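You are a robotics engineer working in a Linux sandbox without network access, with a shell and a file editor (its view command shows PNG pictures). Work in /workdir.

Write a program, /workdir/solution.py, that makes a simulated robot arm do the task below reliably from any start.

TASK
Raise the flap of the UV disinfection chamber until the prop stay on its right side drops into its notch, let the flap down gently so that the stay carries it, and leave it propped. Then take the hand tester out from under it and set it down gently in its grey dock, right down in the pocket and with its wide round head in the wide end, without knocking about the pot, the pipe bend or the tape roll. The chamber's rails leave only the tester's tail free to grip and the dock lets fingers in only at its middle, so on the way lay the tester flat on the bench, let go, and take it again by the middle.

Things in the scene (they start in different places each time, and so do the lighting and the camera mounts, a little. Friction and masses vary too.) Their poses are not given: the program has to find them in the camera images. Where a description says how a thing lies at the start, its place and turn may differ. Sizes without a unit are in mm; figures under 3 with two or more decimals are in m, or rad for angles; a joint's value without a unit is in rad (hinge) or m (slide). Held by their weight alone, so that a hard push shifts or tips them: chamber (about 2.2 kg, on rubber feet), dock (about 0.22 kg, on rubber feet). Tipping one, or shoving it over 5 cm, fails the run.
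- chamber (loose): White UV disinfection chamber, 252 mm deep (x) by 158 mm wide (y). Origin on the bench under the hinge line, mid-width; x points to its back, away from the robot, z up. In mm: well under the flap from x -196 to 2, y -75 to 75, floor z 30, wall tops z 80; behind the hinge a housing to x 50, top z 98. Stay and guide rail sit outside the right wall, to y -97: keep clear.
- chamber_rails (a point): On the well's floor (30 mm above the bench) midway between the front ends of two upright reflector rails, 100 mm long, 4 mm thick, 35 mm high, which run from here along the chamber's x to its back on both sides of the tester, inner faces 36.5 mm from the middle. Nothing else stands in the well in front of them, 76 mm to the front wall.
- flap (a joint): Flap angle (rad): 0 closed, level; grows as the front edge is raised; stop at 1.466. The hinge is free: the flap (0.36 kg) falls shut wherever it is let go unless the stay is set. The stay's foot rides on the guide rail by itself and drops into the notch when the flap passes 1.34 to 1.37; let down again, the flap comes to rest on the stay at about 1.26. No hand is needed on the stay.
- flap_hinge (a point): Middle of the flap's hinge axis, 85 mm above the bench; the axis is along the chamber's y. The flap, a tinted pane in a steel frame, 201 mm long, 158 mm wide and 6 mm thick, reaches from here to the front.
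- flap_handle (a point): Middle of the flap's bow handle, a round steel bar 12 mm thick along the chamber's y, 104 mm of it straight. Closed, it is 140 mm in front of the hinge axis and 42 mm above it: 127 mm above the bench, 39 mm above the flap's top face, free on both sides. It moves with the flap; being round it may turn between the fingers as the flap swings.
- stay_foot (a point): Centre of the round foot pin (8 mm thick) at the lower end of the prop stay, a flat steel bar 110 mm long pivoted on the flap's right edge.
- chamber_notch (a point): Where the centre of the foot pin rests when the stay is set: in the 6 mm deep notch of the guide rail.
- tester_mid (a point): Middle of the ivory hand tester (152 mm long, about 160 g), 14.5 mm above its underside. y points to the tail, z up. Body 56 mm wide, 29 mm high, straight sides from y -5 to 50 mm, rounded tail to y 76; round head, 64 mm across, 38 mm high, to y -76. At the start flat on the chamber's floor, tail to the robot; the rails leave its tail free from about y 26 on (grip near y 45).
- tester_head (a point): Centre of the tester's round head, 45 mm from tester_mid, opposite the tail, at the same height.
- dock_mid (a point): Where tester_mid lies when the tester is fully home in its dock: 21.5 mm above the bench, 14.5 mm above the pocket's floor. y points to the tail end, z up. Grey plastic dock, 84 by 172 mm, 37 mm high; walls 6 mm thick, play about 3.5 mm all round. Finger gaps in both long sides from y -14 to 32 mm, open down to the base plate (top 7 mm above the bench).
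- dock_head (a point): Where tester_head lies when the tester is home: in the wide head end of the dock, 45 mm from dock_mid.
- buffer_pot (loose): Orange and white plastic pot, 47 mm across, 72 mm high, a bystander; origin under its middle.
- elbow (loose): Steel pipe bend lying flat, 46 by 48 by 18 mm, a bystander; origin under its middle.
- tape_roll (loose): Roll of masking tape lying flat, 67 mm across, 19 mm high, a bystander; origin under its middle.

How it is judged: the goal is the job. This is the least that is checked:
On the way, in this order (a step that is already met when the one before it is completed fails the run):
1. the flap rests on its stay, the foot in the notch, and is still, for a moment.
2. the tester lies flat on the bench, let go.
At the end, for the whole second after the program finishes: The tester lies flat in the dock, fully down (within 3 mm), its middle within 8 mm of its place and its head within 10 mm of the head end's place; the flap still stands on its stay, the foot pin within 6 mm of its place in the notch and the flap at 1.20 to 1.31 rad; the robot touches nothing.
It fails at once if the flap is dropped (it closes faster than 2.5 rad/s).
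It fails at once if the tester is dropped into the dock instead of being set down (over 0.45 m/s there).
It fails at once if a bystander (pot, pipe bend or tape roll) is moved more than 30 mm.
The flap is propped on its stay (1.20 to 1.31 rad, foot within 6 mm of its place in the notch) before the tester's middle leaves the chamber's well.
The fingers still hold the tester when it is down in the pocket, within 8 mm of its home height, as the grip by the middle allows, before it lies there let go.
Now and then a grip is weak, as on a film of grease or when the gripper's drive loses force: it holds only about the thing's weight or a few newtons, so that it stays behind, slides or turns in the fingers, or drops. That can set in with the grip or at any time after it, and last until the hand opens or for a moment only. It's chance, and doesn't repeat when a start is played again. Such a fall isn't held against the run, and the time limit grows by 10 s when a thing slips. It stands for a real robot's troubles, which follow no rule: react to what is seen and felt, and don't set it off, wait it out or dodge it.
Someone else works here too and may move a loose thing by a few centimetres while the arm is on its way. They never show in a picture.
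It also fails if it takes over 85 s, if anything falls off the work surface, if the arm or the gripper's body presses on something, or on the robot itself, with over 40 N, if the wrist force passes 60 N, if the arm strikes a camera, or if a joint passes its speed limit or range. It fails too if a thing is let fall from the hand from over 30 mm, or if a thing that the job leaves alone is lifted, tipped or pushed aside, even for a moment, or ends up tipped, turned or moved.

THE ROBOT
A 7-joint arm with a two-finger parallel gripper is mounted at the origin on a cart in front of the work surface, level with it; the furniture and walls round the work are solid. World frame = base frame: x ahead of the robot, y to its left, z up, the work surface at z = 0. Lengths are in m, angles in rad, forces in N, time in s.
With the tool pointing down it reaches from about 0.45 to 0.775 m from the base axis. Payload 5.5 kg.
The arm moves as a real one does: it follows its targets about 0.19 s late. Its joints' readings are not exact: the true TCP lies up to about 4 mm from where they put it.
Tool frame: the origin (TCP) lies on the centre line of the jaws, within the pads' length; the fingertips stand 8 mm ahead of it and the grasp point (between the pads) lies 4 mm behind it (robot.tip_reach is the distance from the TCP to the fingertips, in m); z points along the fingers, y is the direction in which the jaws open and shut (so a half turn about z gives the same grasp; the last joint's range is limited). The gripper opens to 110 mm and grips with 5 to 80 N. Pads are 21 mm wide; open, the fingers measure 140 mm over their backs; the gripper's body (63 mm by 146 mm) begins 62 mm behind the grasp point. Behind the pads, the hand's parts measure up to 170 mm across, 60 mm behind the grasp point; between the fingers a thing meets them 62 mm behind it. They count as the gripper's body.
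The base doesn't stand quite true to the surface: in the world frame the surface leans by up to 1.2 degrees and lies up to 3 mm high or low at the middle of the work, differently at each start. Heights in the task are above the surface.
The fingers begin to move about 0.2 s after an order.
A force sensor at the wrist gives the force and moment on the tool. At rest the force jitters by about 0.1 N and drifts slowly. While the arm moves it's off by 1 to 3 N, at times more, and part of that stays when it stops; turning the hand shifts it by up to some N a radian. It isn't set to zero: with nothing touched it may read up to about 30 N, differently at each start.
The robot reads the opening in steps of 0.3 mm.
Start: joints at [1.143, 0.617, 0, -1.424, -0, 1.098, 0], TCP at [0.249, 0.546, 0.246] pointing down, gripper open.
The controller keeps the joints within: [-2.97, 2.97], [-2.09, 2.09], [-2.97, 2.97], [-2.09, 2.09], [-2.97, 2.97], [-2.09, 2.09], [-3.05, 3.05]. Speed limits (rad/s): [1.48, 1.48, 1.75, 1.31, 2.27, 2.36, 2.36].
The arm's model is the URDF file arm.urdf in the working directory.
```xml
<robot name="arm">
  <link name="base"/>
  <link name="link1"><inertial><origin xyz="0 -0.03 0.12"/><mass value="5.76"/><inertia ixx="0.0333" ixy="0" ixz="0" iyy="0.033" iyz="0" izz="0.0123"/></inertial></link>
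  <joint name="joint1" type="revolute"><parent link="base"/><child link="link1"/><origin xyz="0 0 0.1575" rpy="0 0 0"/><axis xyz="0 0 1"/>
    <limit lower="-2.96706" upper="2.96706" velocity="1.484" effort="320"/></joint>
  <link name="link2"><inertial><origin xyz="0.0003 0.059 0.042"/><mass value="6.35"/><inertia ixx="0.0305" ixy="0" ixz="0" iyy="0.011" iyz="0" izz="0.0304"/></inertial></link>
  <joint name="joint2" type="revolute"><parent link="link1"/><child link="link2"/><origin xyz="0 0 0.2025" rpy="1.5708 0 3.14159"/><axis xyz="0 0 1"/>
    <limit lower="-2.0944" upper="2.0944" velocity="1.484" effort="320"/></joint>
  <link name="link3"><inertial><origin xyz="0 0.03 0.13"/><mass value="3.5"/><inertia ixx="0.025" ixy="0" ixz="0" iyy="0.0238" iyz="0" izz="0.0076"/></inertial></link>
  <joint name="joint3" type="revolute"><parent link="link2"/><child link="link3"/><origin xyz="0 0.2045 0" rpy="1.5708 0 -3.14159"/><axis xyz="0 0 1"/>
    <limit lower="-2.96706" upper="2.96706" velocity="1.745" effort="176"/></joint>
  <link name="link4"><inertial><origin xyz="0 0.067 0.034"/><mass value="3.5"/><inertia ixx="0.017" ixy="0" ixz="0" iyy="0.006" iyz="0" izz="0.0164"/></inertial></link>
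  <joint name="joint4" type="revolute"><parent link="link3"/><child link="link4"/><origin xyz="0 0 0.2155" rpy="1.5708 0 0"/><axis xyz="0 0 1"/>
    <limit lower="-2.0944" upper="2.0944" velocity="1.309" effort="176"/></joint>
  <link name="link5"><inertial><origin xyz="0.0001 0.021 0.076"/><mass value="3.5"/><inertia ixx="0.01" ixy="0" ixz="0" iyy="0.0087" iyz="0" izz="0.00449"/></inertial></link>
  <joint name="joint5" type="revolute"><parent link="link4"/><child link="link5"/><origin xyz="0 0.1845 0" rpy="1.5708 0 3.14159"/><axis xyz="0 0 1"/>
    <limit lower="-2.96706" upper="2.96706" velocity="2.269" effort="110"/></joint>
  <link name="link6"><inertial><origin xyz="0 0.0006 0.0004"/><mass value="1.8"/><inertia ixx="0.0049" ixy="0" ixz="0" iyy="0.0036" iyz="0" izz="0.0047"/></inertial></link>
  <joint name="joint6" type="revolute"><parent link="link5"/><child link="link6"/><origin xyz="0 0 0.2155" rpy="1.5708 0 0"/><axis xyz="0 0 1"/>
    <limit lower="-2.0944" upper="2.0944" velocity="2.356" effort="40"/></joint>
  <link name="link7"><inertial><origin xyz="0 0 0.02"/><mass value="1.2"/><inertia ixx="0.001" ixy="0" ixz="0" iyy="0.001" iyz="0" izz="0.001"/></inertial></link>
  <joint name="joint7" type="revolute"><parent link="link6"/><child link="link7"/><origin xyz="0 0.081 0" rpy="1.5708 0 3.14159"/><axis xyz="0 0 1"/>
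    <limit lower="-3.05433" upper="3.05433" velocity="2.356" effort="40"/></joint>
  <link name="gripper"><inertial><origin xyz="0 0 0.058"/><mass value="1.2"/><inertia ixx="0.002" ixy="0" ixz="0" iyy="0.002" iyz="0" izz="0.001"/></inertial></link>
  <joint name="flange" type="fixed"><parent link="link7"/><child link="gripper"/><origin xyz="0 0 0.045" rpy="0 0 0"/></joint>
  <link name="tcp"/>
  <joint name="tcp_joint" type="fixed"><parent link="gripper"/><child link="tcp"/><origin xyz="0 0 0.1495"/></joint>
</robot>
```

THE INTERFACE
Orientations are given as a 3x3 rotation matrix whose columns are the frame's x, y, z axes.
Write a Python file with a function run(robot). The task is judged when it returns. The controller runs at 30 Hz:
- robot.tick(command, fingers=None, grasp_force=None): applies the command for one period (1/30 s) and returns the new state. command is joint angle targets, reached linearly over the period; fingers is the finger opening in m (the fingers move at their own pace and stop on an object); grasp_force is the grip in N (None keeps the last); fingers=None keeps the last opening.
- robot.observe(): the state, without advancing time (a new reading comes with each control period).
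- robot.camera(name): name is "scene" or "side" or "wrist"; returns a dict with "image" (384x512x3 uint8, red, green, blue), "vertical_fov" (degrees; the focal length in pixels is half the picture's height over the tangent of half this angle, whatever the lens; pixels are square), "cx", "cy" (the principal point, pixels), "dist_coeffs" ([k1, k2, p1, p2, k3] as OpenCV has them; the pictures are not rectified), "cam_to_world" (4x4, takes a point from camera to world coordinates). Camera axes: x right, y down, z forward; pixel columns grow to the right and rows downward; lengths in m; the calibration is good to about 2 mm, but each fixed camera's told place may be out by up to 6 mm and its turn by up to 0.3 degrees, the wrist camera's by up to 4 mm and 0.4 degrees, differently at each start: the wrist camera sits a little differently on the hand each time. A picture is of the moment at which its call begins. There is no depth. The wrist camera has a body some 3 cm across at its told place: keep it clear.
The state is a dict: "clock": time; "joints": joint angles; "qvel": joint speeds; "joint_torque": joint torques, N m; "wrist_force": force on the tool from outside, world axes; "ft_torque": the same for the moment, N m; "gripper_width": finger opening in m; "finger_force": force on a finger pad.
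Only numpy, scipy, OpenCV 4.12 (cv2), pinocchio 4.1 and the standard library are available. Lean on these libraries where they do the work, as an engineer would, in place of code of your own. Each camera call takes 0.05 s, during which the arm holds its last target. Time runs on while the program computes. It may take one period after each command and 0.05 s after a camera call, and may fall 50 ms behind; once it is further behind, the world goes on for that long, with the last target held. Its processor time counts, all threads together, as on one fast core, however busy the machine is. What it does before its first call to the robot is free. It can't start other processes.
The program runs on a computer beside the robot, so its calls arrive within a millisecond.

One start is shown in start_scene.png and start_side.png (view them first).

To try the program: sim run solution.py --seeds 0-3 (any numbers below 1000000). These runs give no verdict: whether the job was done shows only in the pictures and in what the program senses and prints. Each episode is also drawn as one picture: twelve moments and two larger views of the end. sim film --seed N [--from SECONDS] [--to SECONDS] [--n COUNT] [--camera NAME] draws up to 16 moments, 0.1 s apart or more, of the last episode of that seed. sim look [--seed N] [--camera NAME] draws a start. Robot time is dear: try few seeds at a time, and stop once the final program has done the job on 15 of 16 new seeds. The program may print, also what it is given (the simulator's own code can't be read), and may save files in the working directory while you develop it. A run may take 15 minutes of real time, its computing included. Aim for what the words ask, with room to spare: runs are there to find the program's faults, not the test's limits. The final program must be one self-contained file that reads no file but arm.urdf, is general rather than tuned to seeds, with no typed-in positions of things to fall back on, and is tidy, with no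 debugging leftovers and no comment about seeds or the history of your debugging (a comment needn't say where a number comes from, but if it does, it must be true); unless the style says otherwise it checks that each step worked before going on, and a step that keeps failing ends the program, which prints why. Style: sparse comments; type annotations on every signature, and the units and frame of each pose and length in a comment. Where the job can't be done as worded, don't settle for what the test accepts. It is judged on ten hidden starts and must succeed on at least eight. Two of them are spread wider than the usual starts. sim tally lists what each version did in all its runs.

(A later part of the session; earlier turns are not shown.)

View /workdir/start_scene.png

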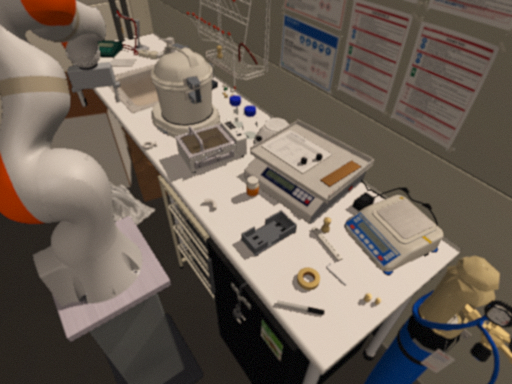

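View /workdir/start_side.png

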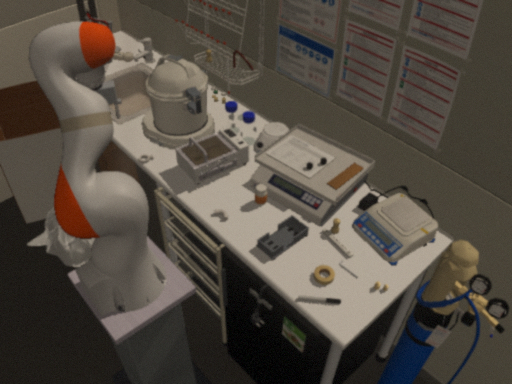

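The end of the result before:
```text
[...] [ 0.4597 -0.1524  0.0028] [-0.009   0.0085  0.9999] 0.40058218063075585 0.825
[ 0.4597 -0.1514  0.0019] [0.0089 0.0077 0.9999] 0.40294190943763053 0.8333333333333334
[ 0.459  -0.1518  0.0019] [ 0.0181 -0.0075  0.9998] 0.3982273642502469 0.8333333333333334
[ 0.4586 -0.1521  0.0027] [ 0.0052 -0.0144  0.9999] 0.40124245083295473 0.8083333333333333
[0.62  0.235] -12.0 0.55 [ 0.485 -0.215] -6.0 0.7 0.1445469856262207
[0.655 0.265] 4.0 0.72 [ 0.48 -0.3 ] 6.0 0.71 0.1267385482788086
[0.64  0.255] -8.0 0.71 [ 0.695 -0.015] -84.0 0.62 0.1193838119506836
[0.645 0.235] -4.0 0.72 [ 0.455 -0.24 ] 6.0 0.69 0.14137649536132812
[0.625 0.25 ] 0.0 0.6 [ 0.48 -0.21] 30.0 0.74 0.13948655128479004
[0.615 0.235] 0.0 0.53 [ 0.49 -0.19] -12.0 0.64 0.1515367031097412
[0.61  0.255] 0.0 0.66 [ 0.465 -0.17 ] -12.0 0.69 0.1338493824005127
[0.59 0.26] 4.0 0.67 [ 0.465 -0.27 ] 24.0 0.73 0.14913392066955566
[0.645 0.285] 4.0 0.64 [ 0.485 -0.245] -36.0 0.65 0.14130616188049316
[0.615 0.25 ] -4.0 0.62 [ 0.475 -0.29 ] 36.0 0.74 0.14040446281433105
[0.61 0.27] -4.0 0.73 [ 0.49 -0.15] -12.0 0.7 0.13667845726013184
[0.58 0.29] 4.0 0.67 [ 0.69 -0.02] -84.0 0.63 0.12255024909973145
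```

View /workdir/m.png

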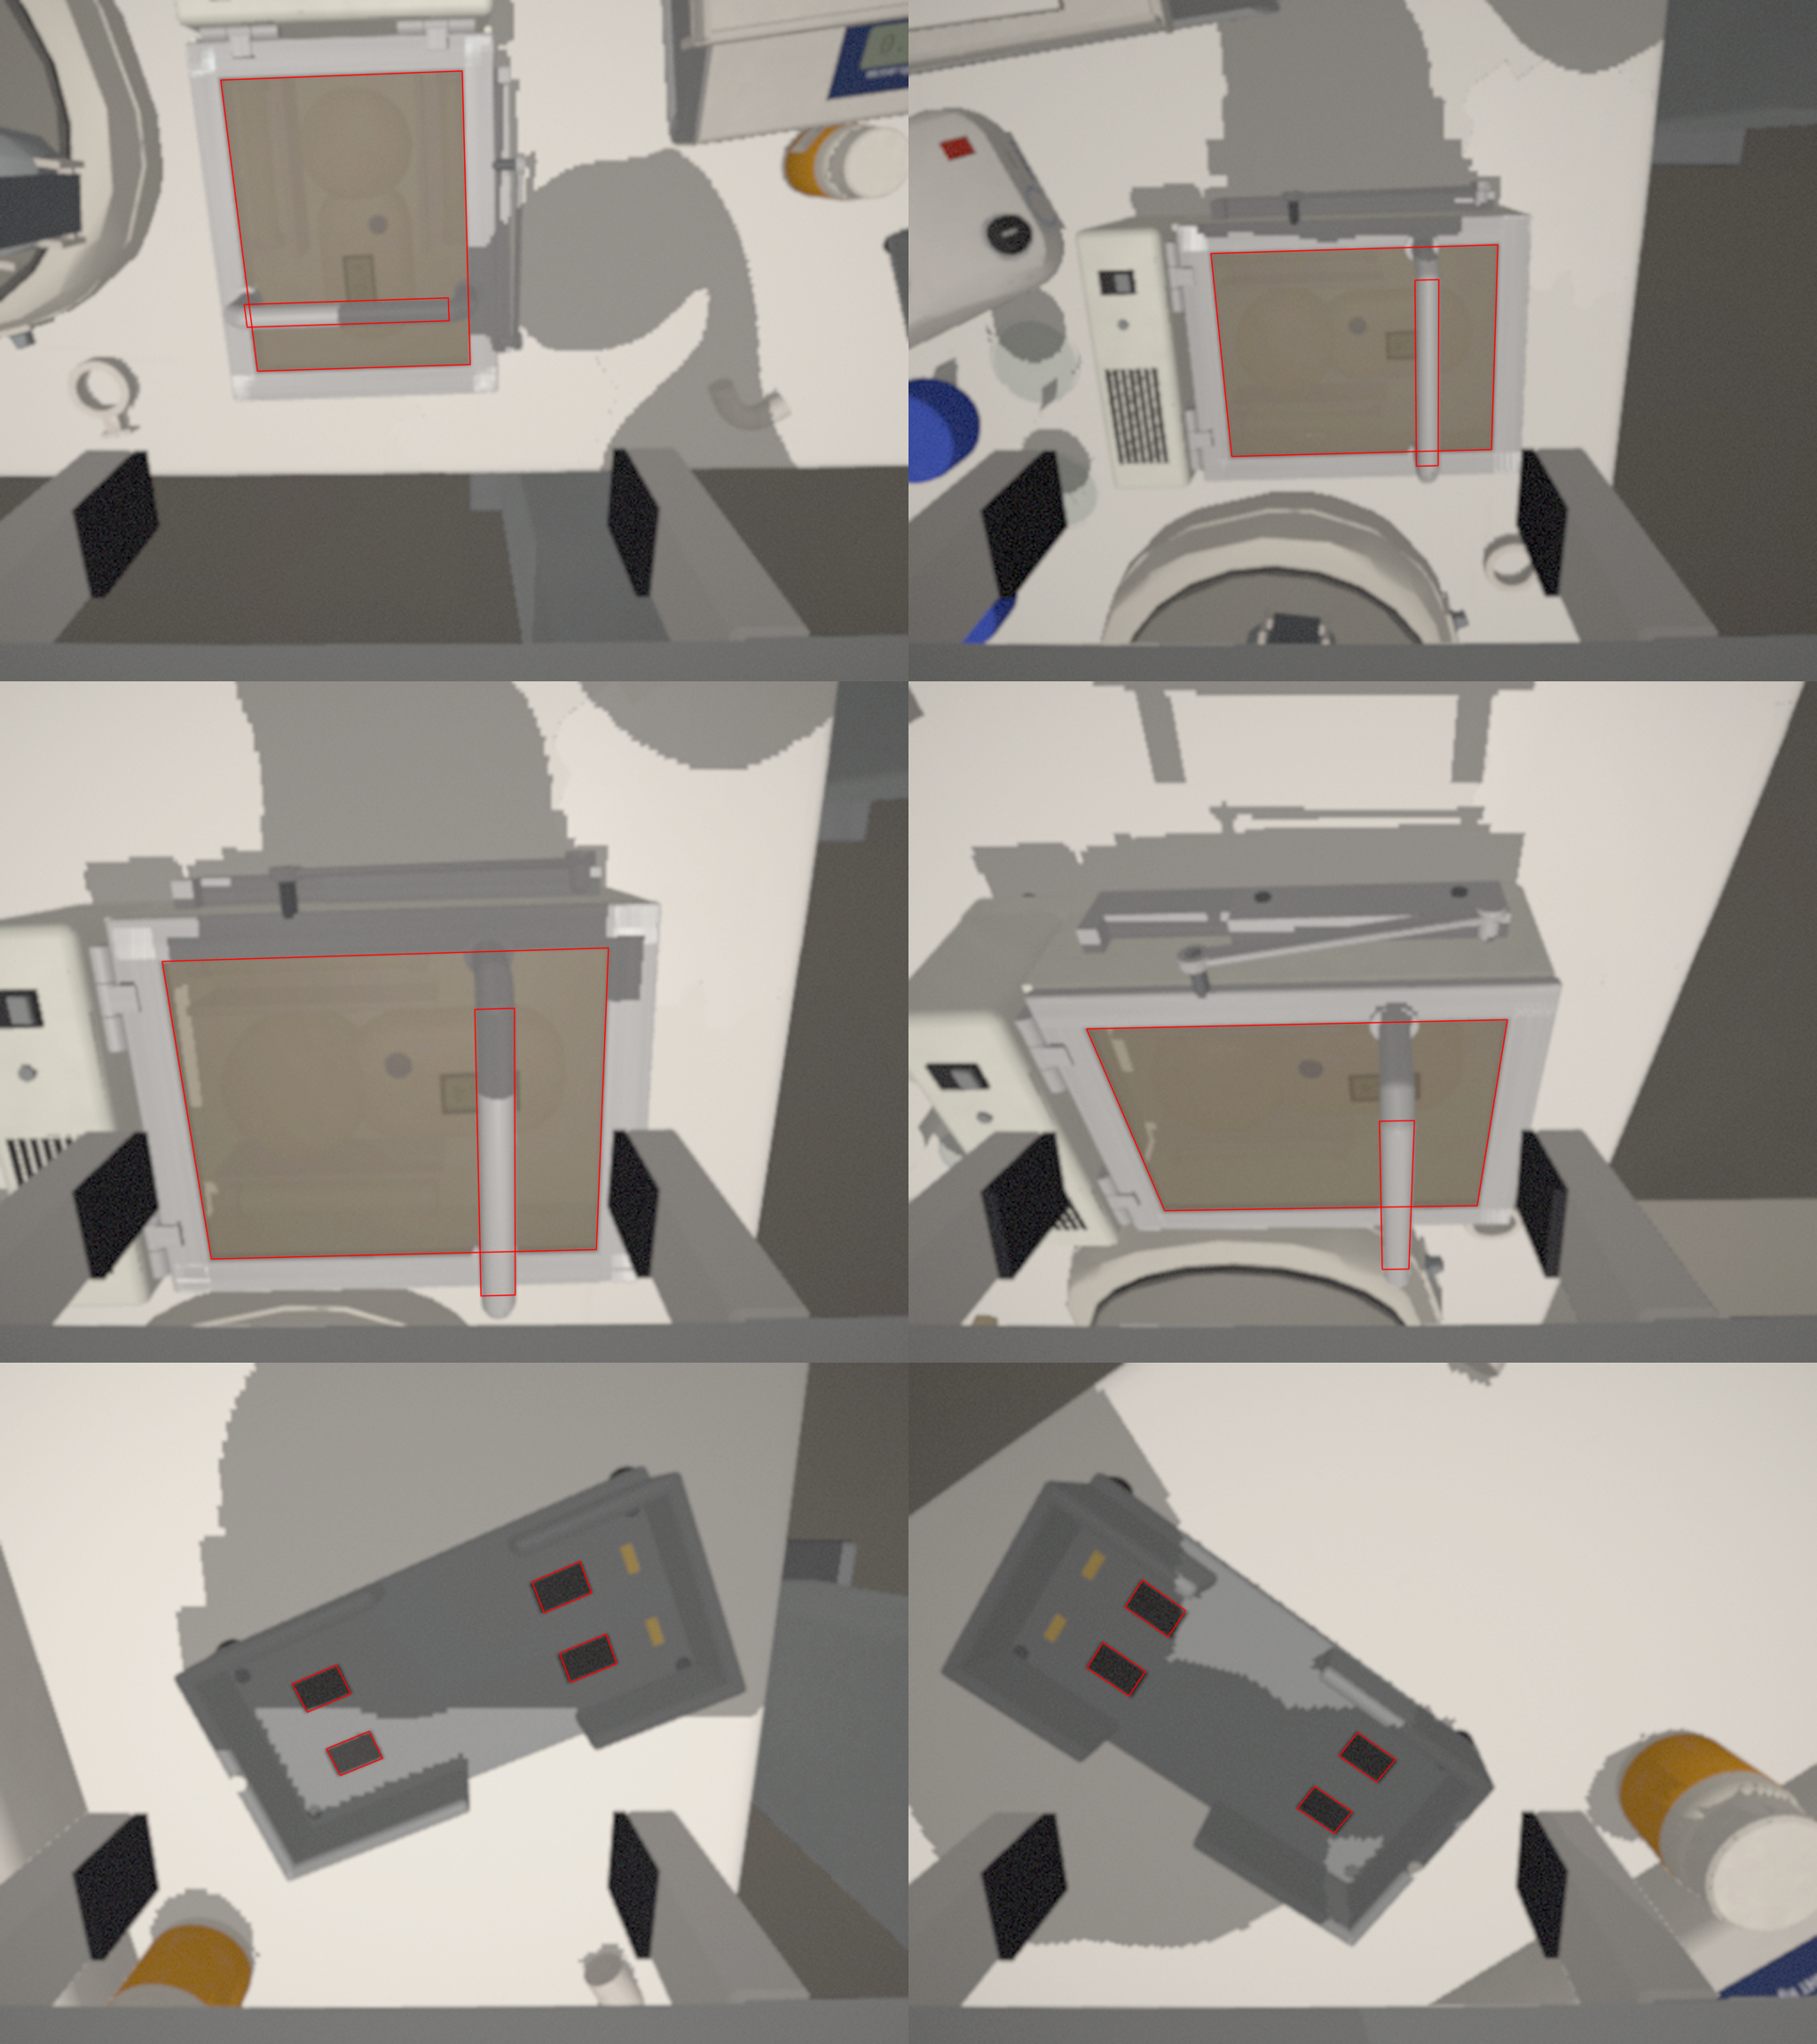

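```bash
cd /workdir; cat > dev/rec.py <<'E'

# ---- development harness
import pickle as _pk, time as _tm
class _Rec:
    def __init__(s,r): s.r=r; s.log=[]; s.pics=[]; s.last=None; s.tip_reach=r.tip_reach
    def observe(s): s.last=s.r.observe(); return s.last
    def tick(s,q,f=None,g=None):
        f,g=_inject(s,f,g)
        s.last=s.r.tick(q,f,g); s.log.append((np.array(q),f,g,s.last)); return s.last
    def camera(s,n):
        c=s.r.camera(n); s.pics.append(dict(c,name=n,state=s.last)); return c
def _inject(s,f,g): return f,g
_run=run
def run(robot):
    np.set_printoptions(precision=4,suppress=True,linewidth=160)
    r=_Rec(robot); global _R; _R=r
    try: _run(r)
    finally:
        key=int(abs([p for p in r.pics if p['name']=='scene'][0]['cam_to_world'][1][3])*1e7)%100000
        print('rec',key); _pk.dump((r.pics,r.log),open('data/r_%d.pkl'%key,'wb'))
E
cat > dev/p3b.py <<'E'
PANE=Marks([rectangle(-0.103,0,0.088,0.160,0.1255)],warmth,0.06)
def pad(s):
    a,i,o,t,b=0.0103,s*0.055,s*0.0578,0.008,-0.0178
    return np.array([[-a,i,t],[a,i,t],[a,i,b],[a,o,b],[-a,o,b],[-a,o,t]])
def run(robot):
    arm=Arm(robot)
    ps=[Picture(robot.camera(n)) for n in('scene','side')]
    g=Grid(shift(.6,0,.088),.25,.55,.005); rgb=sum(p.rectify(g) for p in ps)/2
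    ev=np.minimum(standout(warmth(rgb),41,0.25),standout(darkness(rgb),41,0.4))
    C,sc=search([(ev,PANE)],g,np.radians(np.arange(-36,37,4)),.015); C=C@shift(z=-.088)
    H=turn(z=-np.pi/2)@DOWN
    arm.move(C@shift(-.24,-.03,.26)@H,C@shift(-.115,-.025,.21)@H,speed=.5,settle=.5)
    shot=robot.camera('wrist'); p=Picture(shot); G=inv(p.pose)@arm.pose
    F,sh=fit(p,Marks([apply(G,pad(s)) for s in(1,-1)],darkness,.25),p.pose,[.003]*3+[.004]*3,(16,6,3),0.002); E=inv(F)@p.pose
    print(E[:3,3],sh)
    p=Picture(shot,E)
    g=Grid(C@shift(-.1,0,.088),.19,.17,.003); rgb=p.rectify(g)
    C,sc=search([(standout(warmth(rgb),61,0.2),PANE)],g,np.radians(np.arange(-12,13,3)),.012); C=C@shift(z=-.088)
    C,sh=fit(p,PANE,C,[.005,.005,.006,.012,.012,.05],(12,6,3),.005); print(C,sc,sh)
    def hold(a,tilt): return C@shift(0,-.015,.085)@turn(y=a)@shift(-.14,0,.042)@turn(y=tilt-a)@H@shift(z=.003)
    arm.fingers(.05,25,wait=False)
    arm.move(hold(0,0)@shift(z=-.04),settle=0); arm.move(hold(0,0),speed=.1); robot.camera('wrist')
    print('f0',arm.force(),arm.state['clock']); f0=arm.force(5)
    arm.fingers(0,25); print('w',arm.width,arm.force()-f0,arm.state['clock'])
    def ang():
        p=apply(inv(C),apply(arm.pose,np.array([0,0,-.003]))); return np.arctan2(p[2]-.085,-p[0])-np.arctan2(42,140)
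    n=[0]
    def stop():
        n[0]+=1
        if n[0]%4==0: print(round(ang(),3),(arm.force(4)-f0).round(1),arm.width,round(arm.state['finger_force'],1))
        return np.linalg.norm(arm.force(2)-f0)>25
    print(arm.follow(arm.plan([hold(a,.2*a/1.41) for a in np.linspace(0,1.41,25)[1:]],.07,.5),stop)); robot.camera('wrist'); robot.camera('scene')
    f1=arm.force(5)
    print(arm.follow(arm.plan([hold(a,.2) for a in np.linspace(1.41,1.2,6)[1:]],.015),lambda: stop() or (ang()<1.32 and (arm.force()-f1)[0]>5)),ang(),arm.force()-f1)
    robot.camera('wrist')
    arm.fingers(.028); robot.camera('wrist')
    arm.move(arm.pose@shift(z=-.04),speed=.1); robot.camera('wrist')
    T=turn(y=-np.radians(10))@DOWN
    arm.fingers(.08,wait=False)
    arm.move(C@shift(0,-.02,.315)@H,C@shift(-.12,-.03,.315)@H,speed=.3); robot.camera('wrist')
    arm.move(C@shift(-.19,-.03,.30)@T,C@shift(-.19,-.02,.2)@T);robot.camera('wrist');robot.camera('scene');robot.camera('side')
    arm.move(C@shift(-.16,0,.125)@T);robot.camera('wrist')
    arm.move(C@shift(-.16,-.03,.125)@T);robot.camera('wrist')
    arm.move(C@shift(-.14,0,.10)@T);robot.camera('wrist')
    arm.move(C@shift(-.141,0,.046)@T@shift(z=.004),speed=.05,limit=8);robot.camera('wrist'); f0=arm.force()
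    arm.fingers(0,60);robot.camera('wrist'); print(arm.width,arm.force()-f0,arm.state['finger_force'])
    P=arm.pose
    def d(x,y,z): return C@shift(x,y,z)@inv(C)@P
    arm.move(d(-.002,0,.01),d(-.012,0,.035),d(-.014,0,.062),speed=.08,limit=10);robot.camera('wrist'); print(arm.width,arm.force()-f0)
    arm.move(d(-.052,0,.066),d(-.052,-.17,.066),speed=.15,limit=10);robot.camera('wrist');robot.camera('scene');robot.camera('side')
E
cat dev/core.py dev/p3b.py dev/rec.py > dev/p3.py; sim run dev/p3.py --seeds 0
cat > dev/sheet.py <<'E'
from dev.u import *
import sys,glob,os
f=sys.argv[1] if sys.argv[1]!='-' else max(glob.glob('data/r_*.pkl'),key=os.path.getmtime)[7:-4]
o,log=pickle.load(open('data/r_%s.pkl'%f,'rb'))
idx=[int(a) for a in sys.argv[2].split(',')] if len(sys.argv)>2 else [i for i,c in enumerate(o) if c['name']=='wrist']
n=4 if len(idx)>6 else 2
im=[]
for i in idx:
    a=big(o[i]['image'],1 if n==4 else 2,.75); cv2.putText(a,'%d t=%.1f'%(i,o[i]['state']['clock']),(5,20),0,.6,(255,0,0),2); im.append(a)
while len(im)%n: im.append(im[0]*0)
save('m.png',np.vstack([np.hstack(im[i:i+n]) for i in range(0,len(im),n)]))
E
python3 -m dev.sheet -
```

View /workdir/m.png

```text
seed 0: stopped at 15.68 s: the program stopped with an error, or used up its computing time (15.68 s)
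  peaks (forces smoothed over 0.04 s; joint_speed as a share of its limit): {'wrist_N': 43.7, 'joint_speed': 0.7}
  printed:
    Traceback (most recent call last):
      File "/workdir/dev/p3.py", line 410, in run
        try: _run(r)
             ~~~~^^^
      File "/workdir/dev/p3.py", line 387, in run
        arm.move(C@shift(-.14,0,.10)@T);robot.camera('wrist')
        ~~~~~~~~^^^^^^^^^^^^^^^^^^^^^^^
      File "/workdir/dev/p3.py", line 189, in move
        raise Failure(f"the hand bumped into something at {self.pose[:3, 3].round(3)}")
    program.Failure: the hand bumped into something at [0.48  0.25  0.126]
    [-0.0005 -0.0008 -0.0013] 0.6304347826086957
    [[ 0.9996 -0.0293  0.0038  0.6386]
     [ 0.0294  0.9995 -0.0088  0.2807]
     [-0.0036  0.0089  1.      0.0055]
     [ 0.      0.      0.      1.    ]] 0.664199948310852 0.9298245614035088
    f0 [  4.6439   5.0191 -15.1514] 4.1167
    w 0.01131 [-2.4941 -0.3201  1.7334] 4.7
    -0.001 [-2.5 -0.4  1.3] 0.01131 25.0
    0.004 [-2.  -0.2 -2.3] 0.01131 25.0
    0.019 [-3.1 -0.6 -3.1] 0.01131 25.0
    0.049 [-6.3 -1.3 -2.7] 0.01131 25.0
    0.092 [-10.4  -1.2  -0.7] 0.01131 25.0
    0.149 [-16.3  -1.6   2.3] 0.01131 25.0
    0.21 [-20.5  -2.4   6.3] 0.01131 25.0
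    True
    0.255 [-9.2 -0.   3. ] 0.01131 25.0
    0.254 [-7.6 -0.5  1.8] 0.01131 25.0
    0.256 [-10.2  -1.2   3.1] 0.01131 25.0
    0.26 [-17.7  -2.4   7.4] 0.01131 25.0
    True 0.2603750425688217 [ 0.8595  0.174  -0.5545]
    rec 83892
seed 0 drawn, picture: /workdir/pics/film_28_0.png
1 run
```

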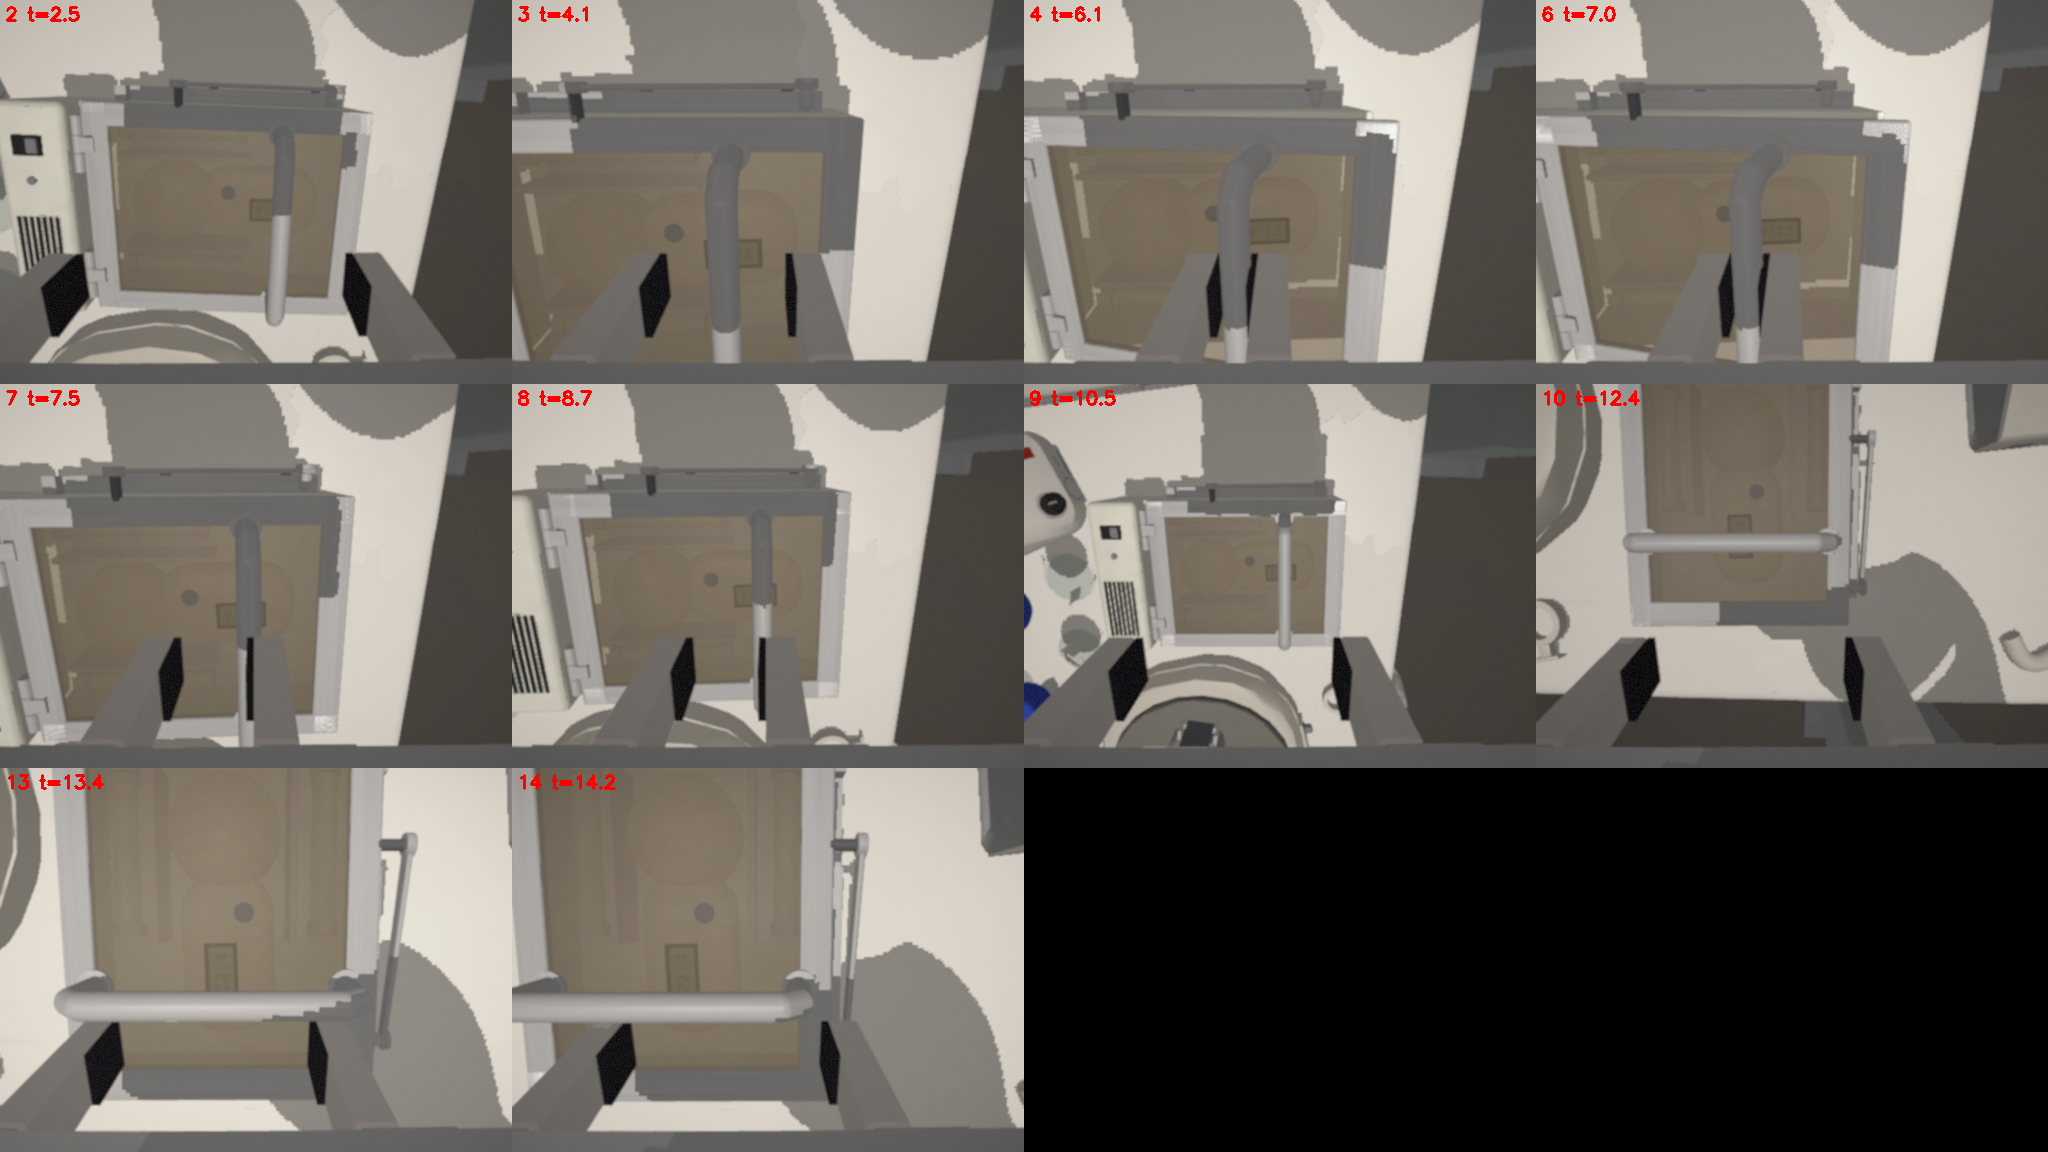

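```bash
cd /workdir; python3 -c "
from dev.t1 import *
o,log=pickle.load(open('data/r_83892.pkl','rb'))
C=np.array([[ 0.9996,-0.0293,0.0038,0.6386],[0.0294,0.9995,-0.0088,0.2807],[-0.0036,0.0089,1,0.0055],[0,0,0,1]])
f0=np.array([4.6439,5.0191,-15.1514])
def pol(q):
  p=apply(inv(C),apply(arm.fk(q),np.array([0,0,-.003])))-[0,0,.085]; return np.hypot(p[0],p[2])*1e3,np.arctan2(p[2],-p[0]),p/np.hypot(p[0],p[2])*[1,0,1]
for q,f,g,s in log:
  if 4.1<s['clock']<7.1:
    r,a,u=pol(s['joints']); print(round(s['clock'],2),'cmd %.2f meas %.2f ang %.3f Fr %.1f'%(pol(q)[0],r,a-.2915,(s['wrist_force']-f0)@u),s['gripper_width'],round(s['finger_force'],1))
"
```

```text
4.12 cmd 146.15 meas 146.22 ang 0.001 Fr -0.1 0.04988 0.0
4.2 cmd 146.15 meas 146.18 ang 0.000 Fr 0.0 0.04988 0.0
4.23 cmd 146.15 meas 146.17 ang 0.000 Fr -0.2 0.04988 0.0
4.27 cmd 146.15 meas 146.17 ang -0.000 Fr -0.1 0.04988 0.0
4.3 cmd 146.15 meas 146.17 ang -0.000 Fr -0.0 0.04988 0.0
4.33 cmd 146.15 meas 146.16 ang -0.000 Fr 0.0 0.04988 0.0
4.37 cmd 146.15 meas 146.16 ang -0.000 Fr -0.1 0.04988 0.0
4.4 cmd 146.15 meas 146.15 ang -0.000 Fr 0.2 0.04524 0.0
4.43 cmd 146.15 meas 146.15 ang -0.000 Fr 0.0 0.03567 0.0
4.47 cmd 146.15 meas 146.15 ang -0.000 Fr -0.0 0.02407 0.0
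4.5 cmd 146.15 meas 146.15 ang -0.000 Fr -0.8 0.01247 1.1
4.53 cmd 146.15 meas 146.34 ang -0.001 Fr 2.9 0.01131 25.0
4.57 cmd 146.15 meas 146.32 ang -0.001 Fr 3.0 0.01131 25.0
4.6 cmd 146.15 meas 146.32 ang -0.001 Fr 2.9 0.01131 25.0
4.63 cmd 146.15 meas 146.32 ang -0.001 Fr 3.0 0.01131 25.0
4.67 cmd 146.15 meas 146.32 ang -0.001 Fr 3.0 0.01131 25.0
4.7 cmd 146.15 meas 146.32 ang -0.001 Fr 3.1 0.01131 25.0
4.73 cmd 146.15 meas 146.32 ang -0.001 Fr 2.9 0.01131 25.0
4.77 cmd 146.14 meas 146.31 ang -0.001 Fr 3.1 0.01131 25.0
4.8 cmd 146.13 meas 146.32 ang -0.001 Fr 2.8 0.01131 25.0
4.83 cmd 146.12 meas 146.34 ang -0.001 Fr 2.8 0.01131 25.0
4.87 cmd 146.10 meas 146.34 ang -0.001 Fr 2.0 0.01131 25.0
4.9 cmd 146.07 meas 146.34 ang 0.000 Fr 1.2 0.01131 25.0
4.93 cmd 146.03 meas 146.34 ang 0.001 Fr 1.0 0.01131 25.0
4.97 cmd 145.98 meas 146.34 ang 0.003 Fr 1.4 0.01131 25.0
5.0 cmd 145.92 meas 146.33 ang 0.006 Fr 1.6 0.01131 25.0
5.03 cmd 145.86 meas 146.33 ang 0.010 Fr 1.8 0.01131 25.0
5.07 cmd 145.79 meas 146.32 ang 0.014 Fr 2.0 0.01131 25.0
5.1 cmd 145.73 meas 146.32 ang 0.019 Fr 3.3 0.01131 25.0
5.13 cmd 145.65 meas 146.30 ang 0.025 Fr 4.0 0.01131 25.0
5.17 cmd 145.59 meas 146.29 ang 0.032 Fr 4.6 0.01131 25.0
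5.2 cmd 145.53 meas 146.29 ang 0.040 Fr 5.7 0.01131 25.0
5.23 cmd 145.48 meas 146.28 ang 0.048 Fr 6.5 0.01131 25.0
5.27 cmd 145.45 meas 146.27 ang 0.058 Fr 7.1 0.01131 25.0
5.3 cmd 145.45 meas 146.27 ang 0.069 Fr 8.3 0.01131 25.0
5.33 cmd 145.45 meas 146.28 ang 0.080 Fr 10.3 0.01131 25.0
5.37 cmd 145.45 meas 146.28 ang 0.092 Fr 12.4 0.01131 25.0
5.4 cmd 145.44 meas 146.28 ang 0.105 Fr 13.8 0.01131 25.0
5.43 cmd 145.44 meas 146.30 ang 0.119 Fr 14.8 0.01131 25.0
5.47 cmd 145.44 meas 146.32 ang 0.134 Fr 17.0 0.01131 25.0
5.5 cmd 145.44 meas 146.34 ang 0.148 Fr 18.3 0.01131 25.0
5.53 cmd 145.43 meas 146.36 ang 0.163 Fr 18.7 0.01131 25.0
5.57 cmd 145.43 meas 146.38 ang 0.179 Fr 20.9 0.01131 25.0
5.6 cmd 145.43 meas 146.40 ang 0.194 Fr 21.8 0.01131 25.0
5.63 cmd 145.43 meas 146.43 ang 0.209 Fr 23.5 0.01131 25.0
5.67 cmd 145.43 meas 146.46 ang 0.225 Fr 23.7 0.01131 25.0
5.7 cmd 145.43 meas 146.48 ang 0.241 Fr 25.5 0.01131 25.0
5.73 cmd 145.43 meas 146.51 ang 0.256 Fr 26.2 0.01131 25.0
5.77 cmd 146.51 meas 146.51 ang 0.272 Fr 26.4 0.01131 25.0
5.8 cmd 146.51 meas 146.50 ang 0.286 Fr 26.7 0.01131 25.0
5.83 cmd 146.51 meas 146.50 ang 0.289 Fr 23.8 0.01131 25.0
5.87 cmd 146.51 meas 146.66 ang 0.284 Fr 25.0 0.01131 25.0
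5.9 cmd 146.51 meas 146.80 ang 0.277 Fr 17.6 0.01131 25.0
5.93 cmd 146.51 meas 146.85 ang 0.271 Fr 14.2 0.01131 25.0
5.97 cmd 146.51 meas 146.88 ang 0.267 Fr 12.5 0.01131 25.0
6.0 cmd 146.51 meas 146.90 ang 0.263 Fr 10.8 0.01131 25.0
6.03 cmd 146.51 meas 146.91 ang 0.261 Fr 10.0 0.01131 25.0
6.07 cmd 146.51 meas 146.92 ang 0.259 Fr 9.4 0.01131 25.0
6.2 cmd 146.51 meas 146.92 ang 0.255 Fr 7.7 0.01131 25.0
6.23 cmd 146.48 meas 146.93 ang 0.255 Fr 7.7 0.01131 25.0
6.27 cmd 146.41 meas 146.92 ang 0.254 Fr 7.4 0.01131 25.0
6.3 cmd 146.32 meas 146.93 ang 0.254 Fr 7.6 0.01131 25.0
6.33 cmd 146.20 meas 146.93 ang 0.254 Fr 7.7 0.01131 25.0
6.37 cmd 146.05 meas 146.93 ang 0.254 Fr 8.9 0.01131 25.0
6.4 cmd 145.86 meas 146.89 ang 0.255 Fr 9.6 0.01131 25.0
6.43 cmd 145.65 meas 146.86 ang 0.255 Fr 10.8 0.01131 25.0
6.47 cmd 145.41 meas 146.84 ang 0.256 Fr 12.7 0.01131 25.0
6.5 cmd 145.14 meas 146.80 ang 0.256 Fr 14.7 0.01131 25.0
6.53 cmd 144.87 meas 146.76 ang 0.257 Fr 17.6 0.01131 25.0
6.57 cmd 144.61 meas 146.71 ang 0.259 Fr 20.4 0.01131 25.0
6.6 cmd 144.35 meas 146.65 ang 0.260 Fr 23.6 0.01131 25.0
6.63 cmd 144.08 meas 146.58 ang 0.262 Fr 27.2 0.01131 25.0
6.67 cmd 146.58 meas 146.50 ang 0.264 Fr 28.9 0.01131 25.0
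6.7 cmd 146.58 meas 146.40 ang 0.265 Fr 26.9 0.01131 25.0
6.73 cmd 146.58 meas 146.42 ang 0.265 Fr 24.7 0.01131 25.0
6.77 cmd 146.58 meas 146.65 ang 0.264 Fr 26.1 0.01131 25.0
6.8 cmd 146.58 meas 146.78 ang 0.263 Fr 18.8 0.01131 25.0
6.83 cmd 146.58 meas 146.84 ang 0.262 Fr 16.0 0.01131 25.0
6.87 cmd 146.58 meas 146.87 ang 0.261 Fr 13.4 0.01131 25.0
6.9 cmd 146.58 meas 146.89 ang 0.261 Fr 11.9 0.01131 25.0
6.93 cmd 146.58 meas 146.91 ang 0.260 Fr 10.1 0.01131 25.0
6.97 cmd 146.58 meas 146.91 ang 0.260 Fr 9.1 0.01131 25.0
7.05 cmd 146.58 meas 146.93 ang 0.260 Fr 7.3 0.01131 25.0
7.08 cmd 146.58 meas 146.93 ang 0.260 Fr 6.7 0.01131 25.0
```

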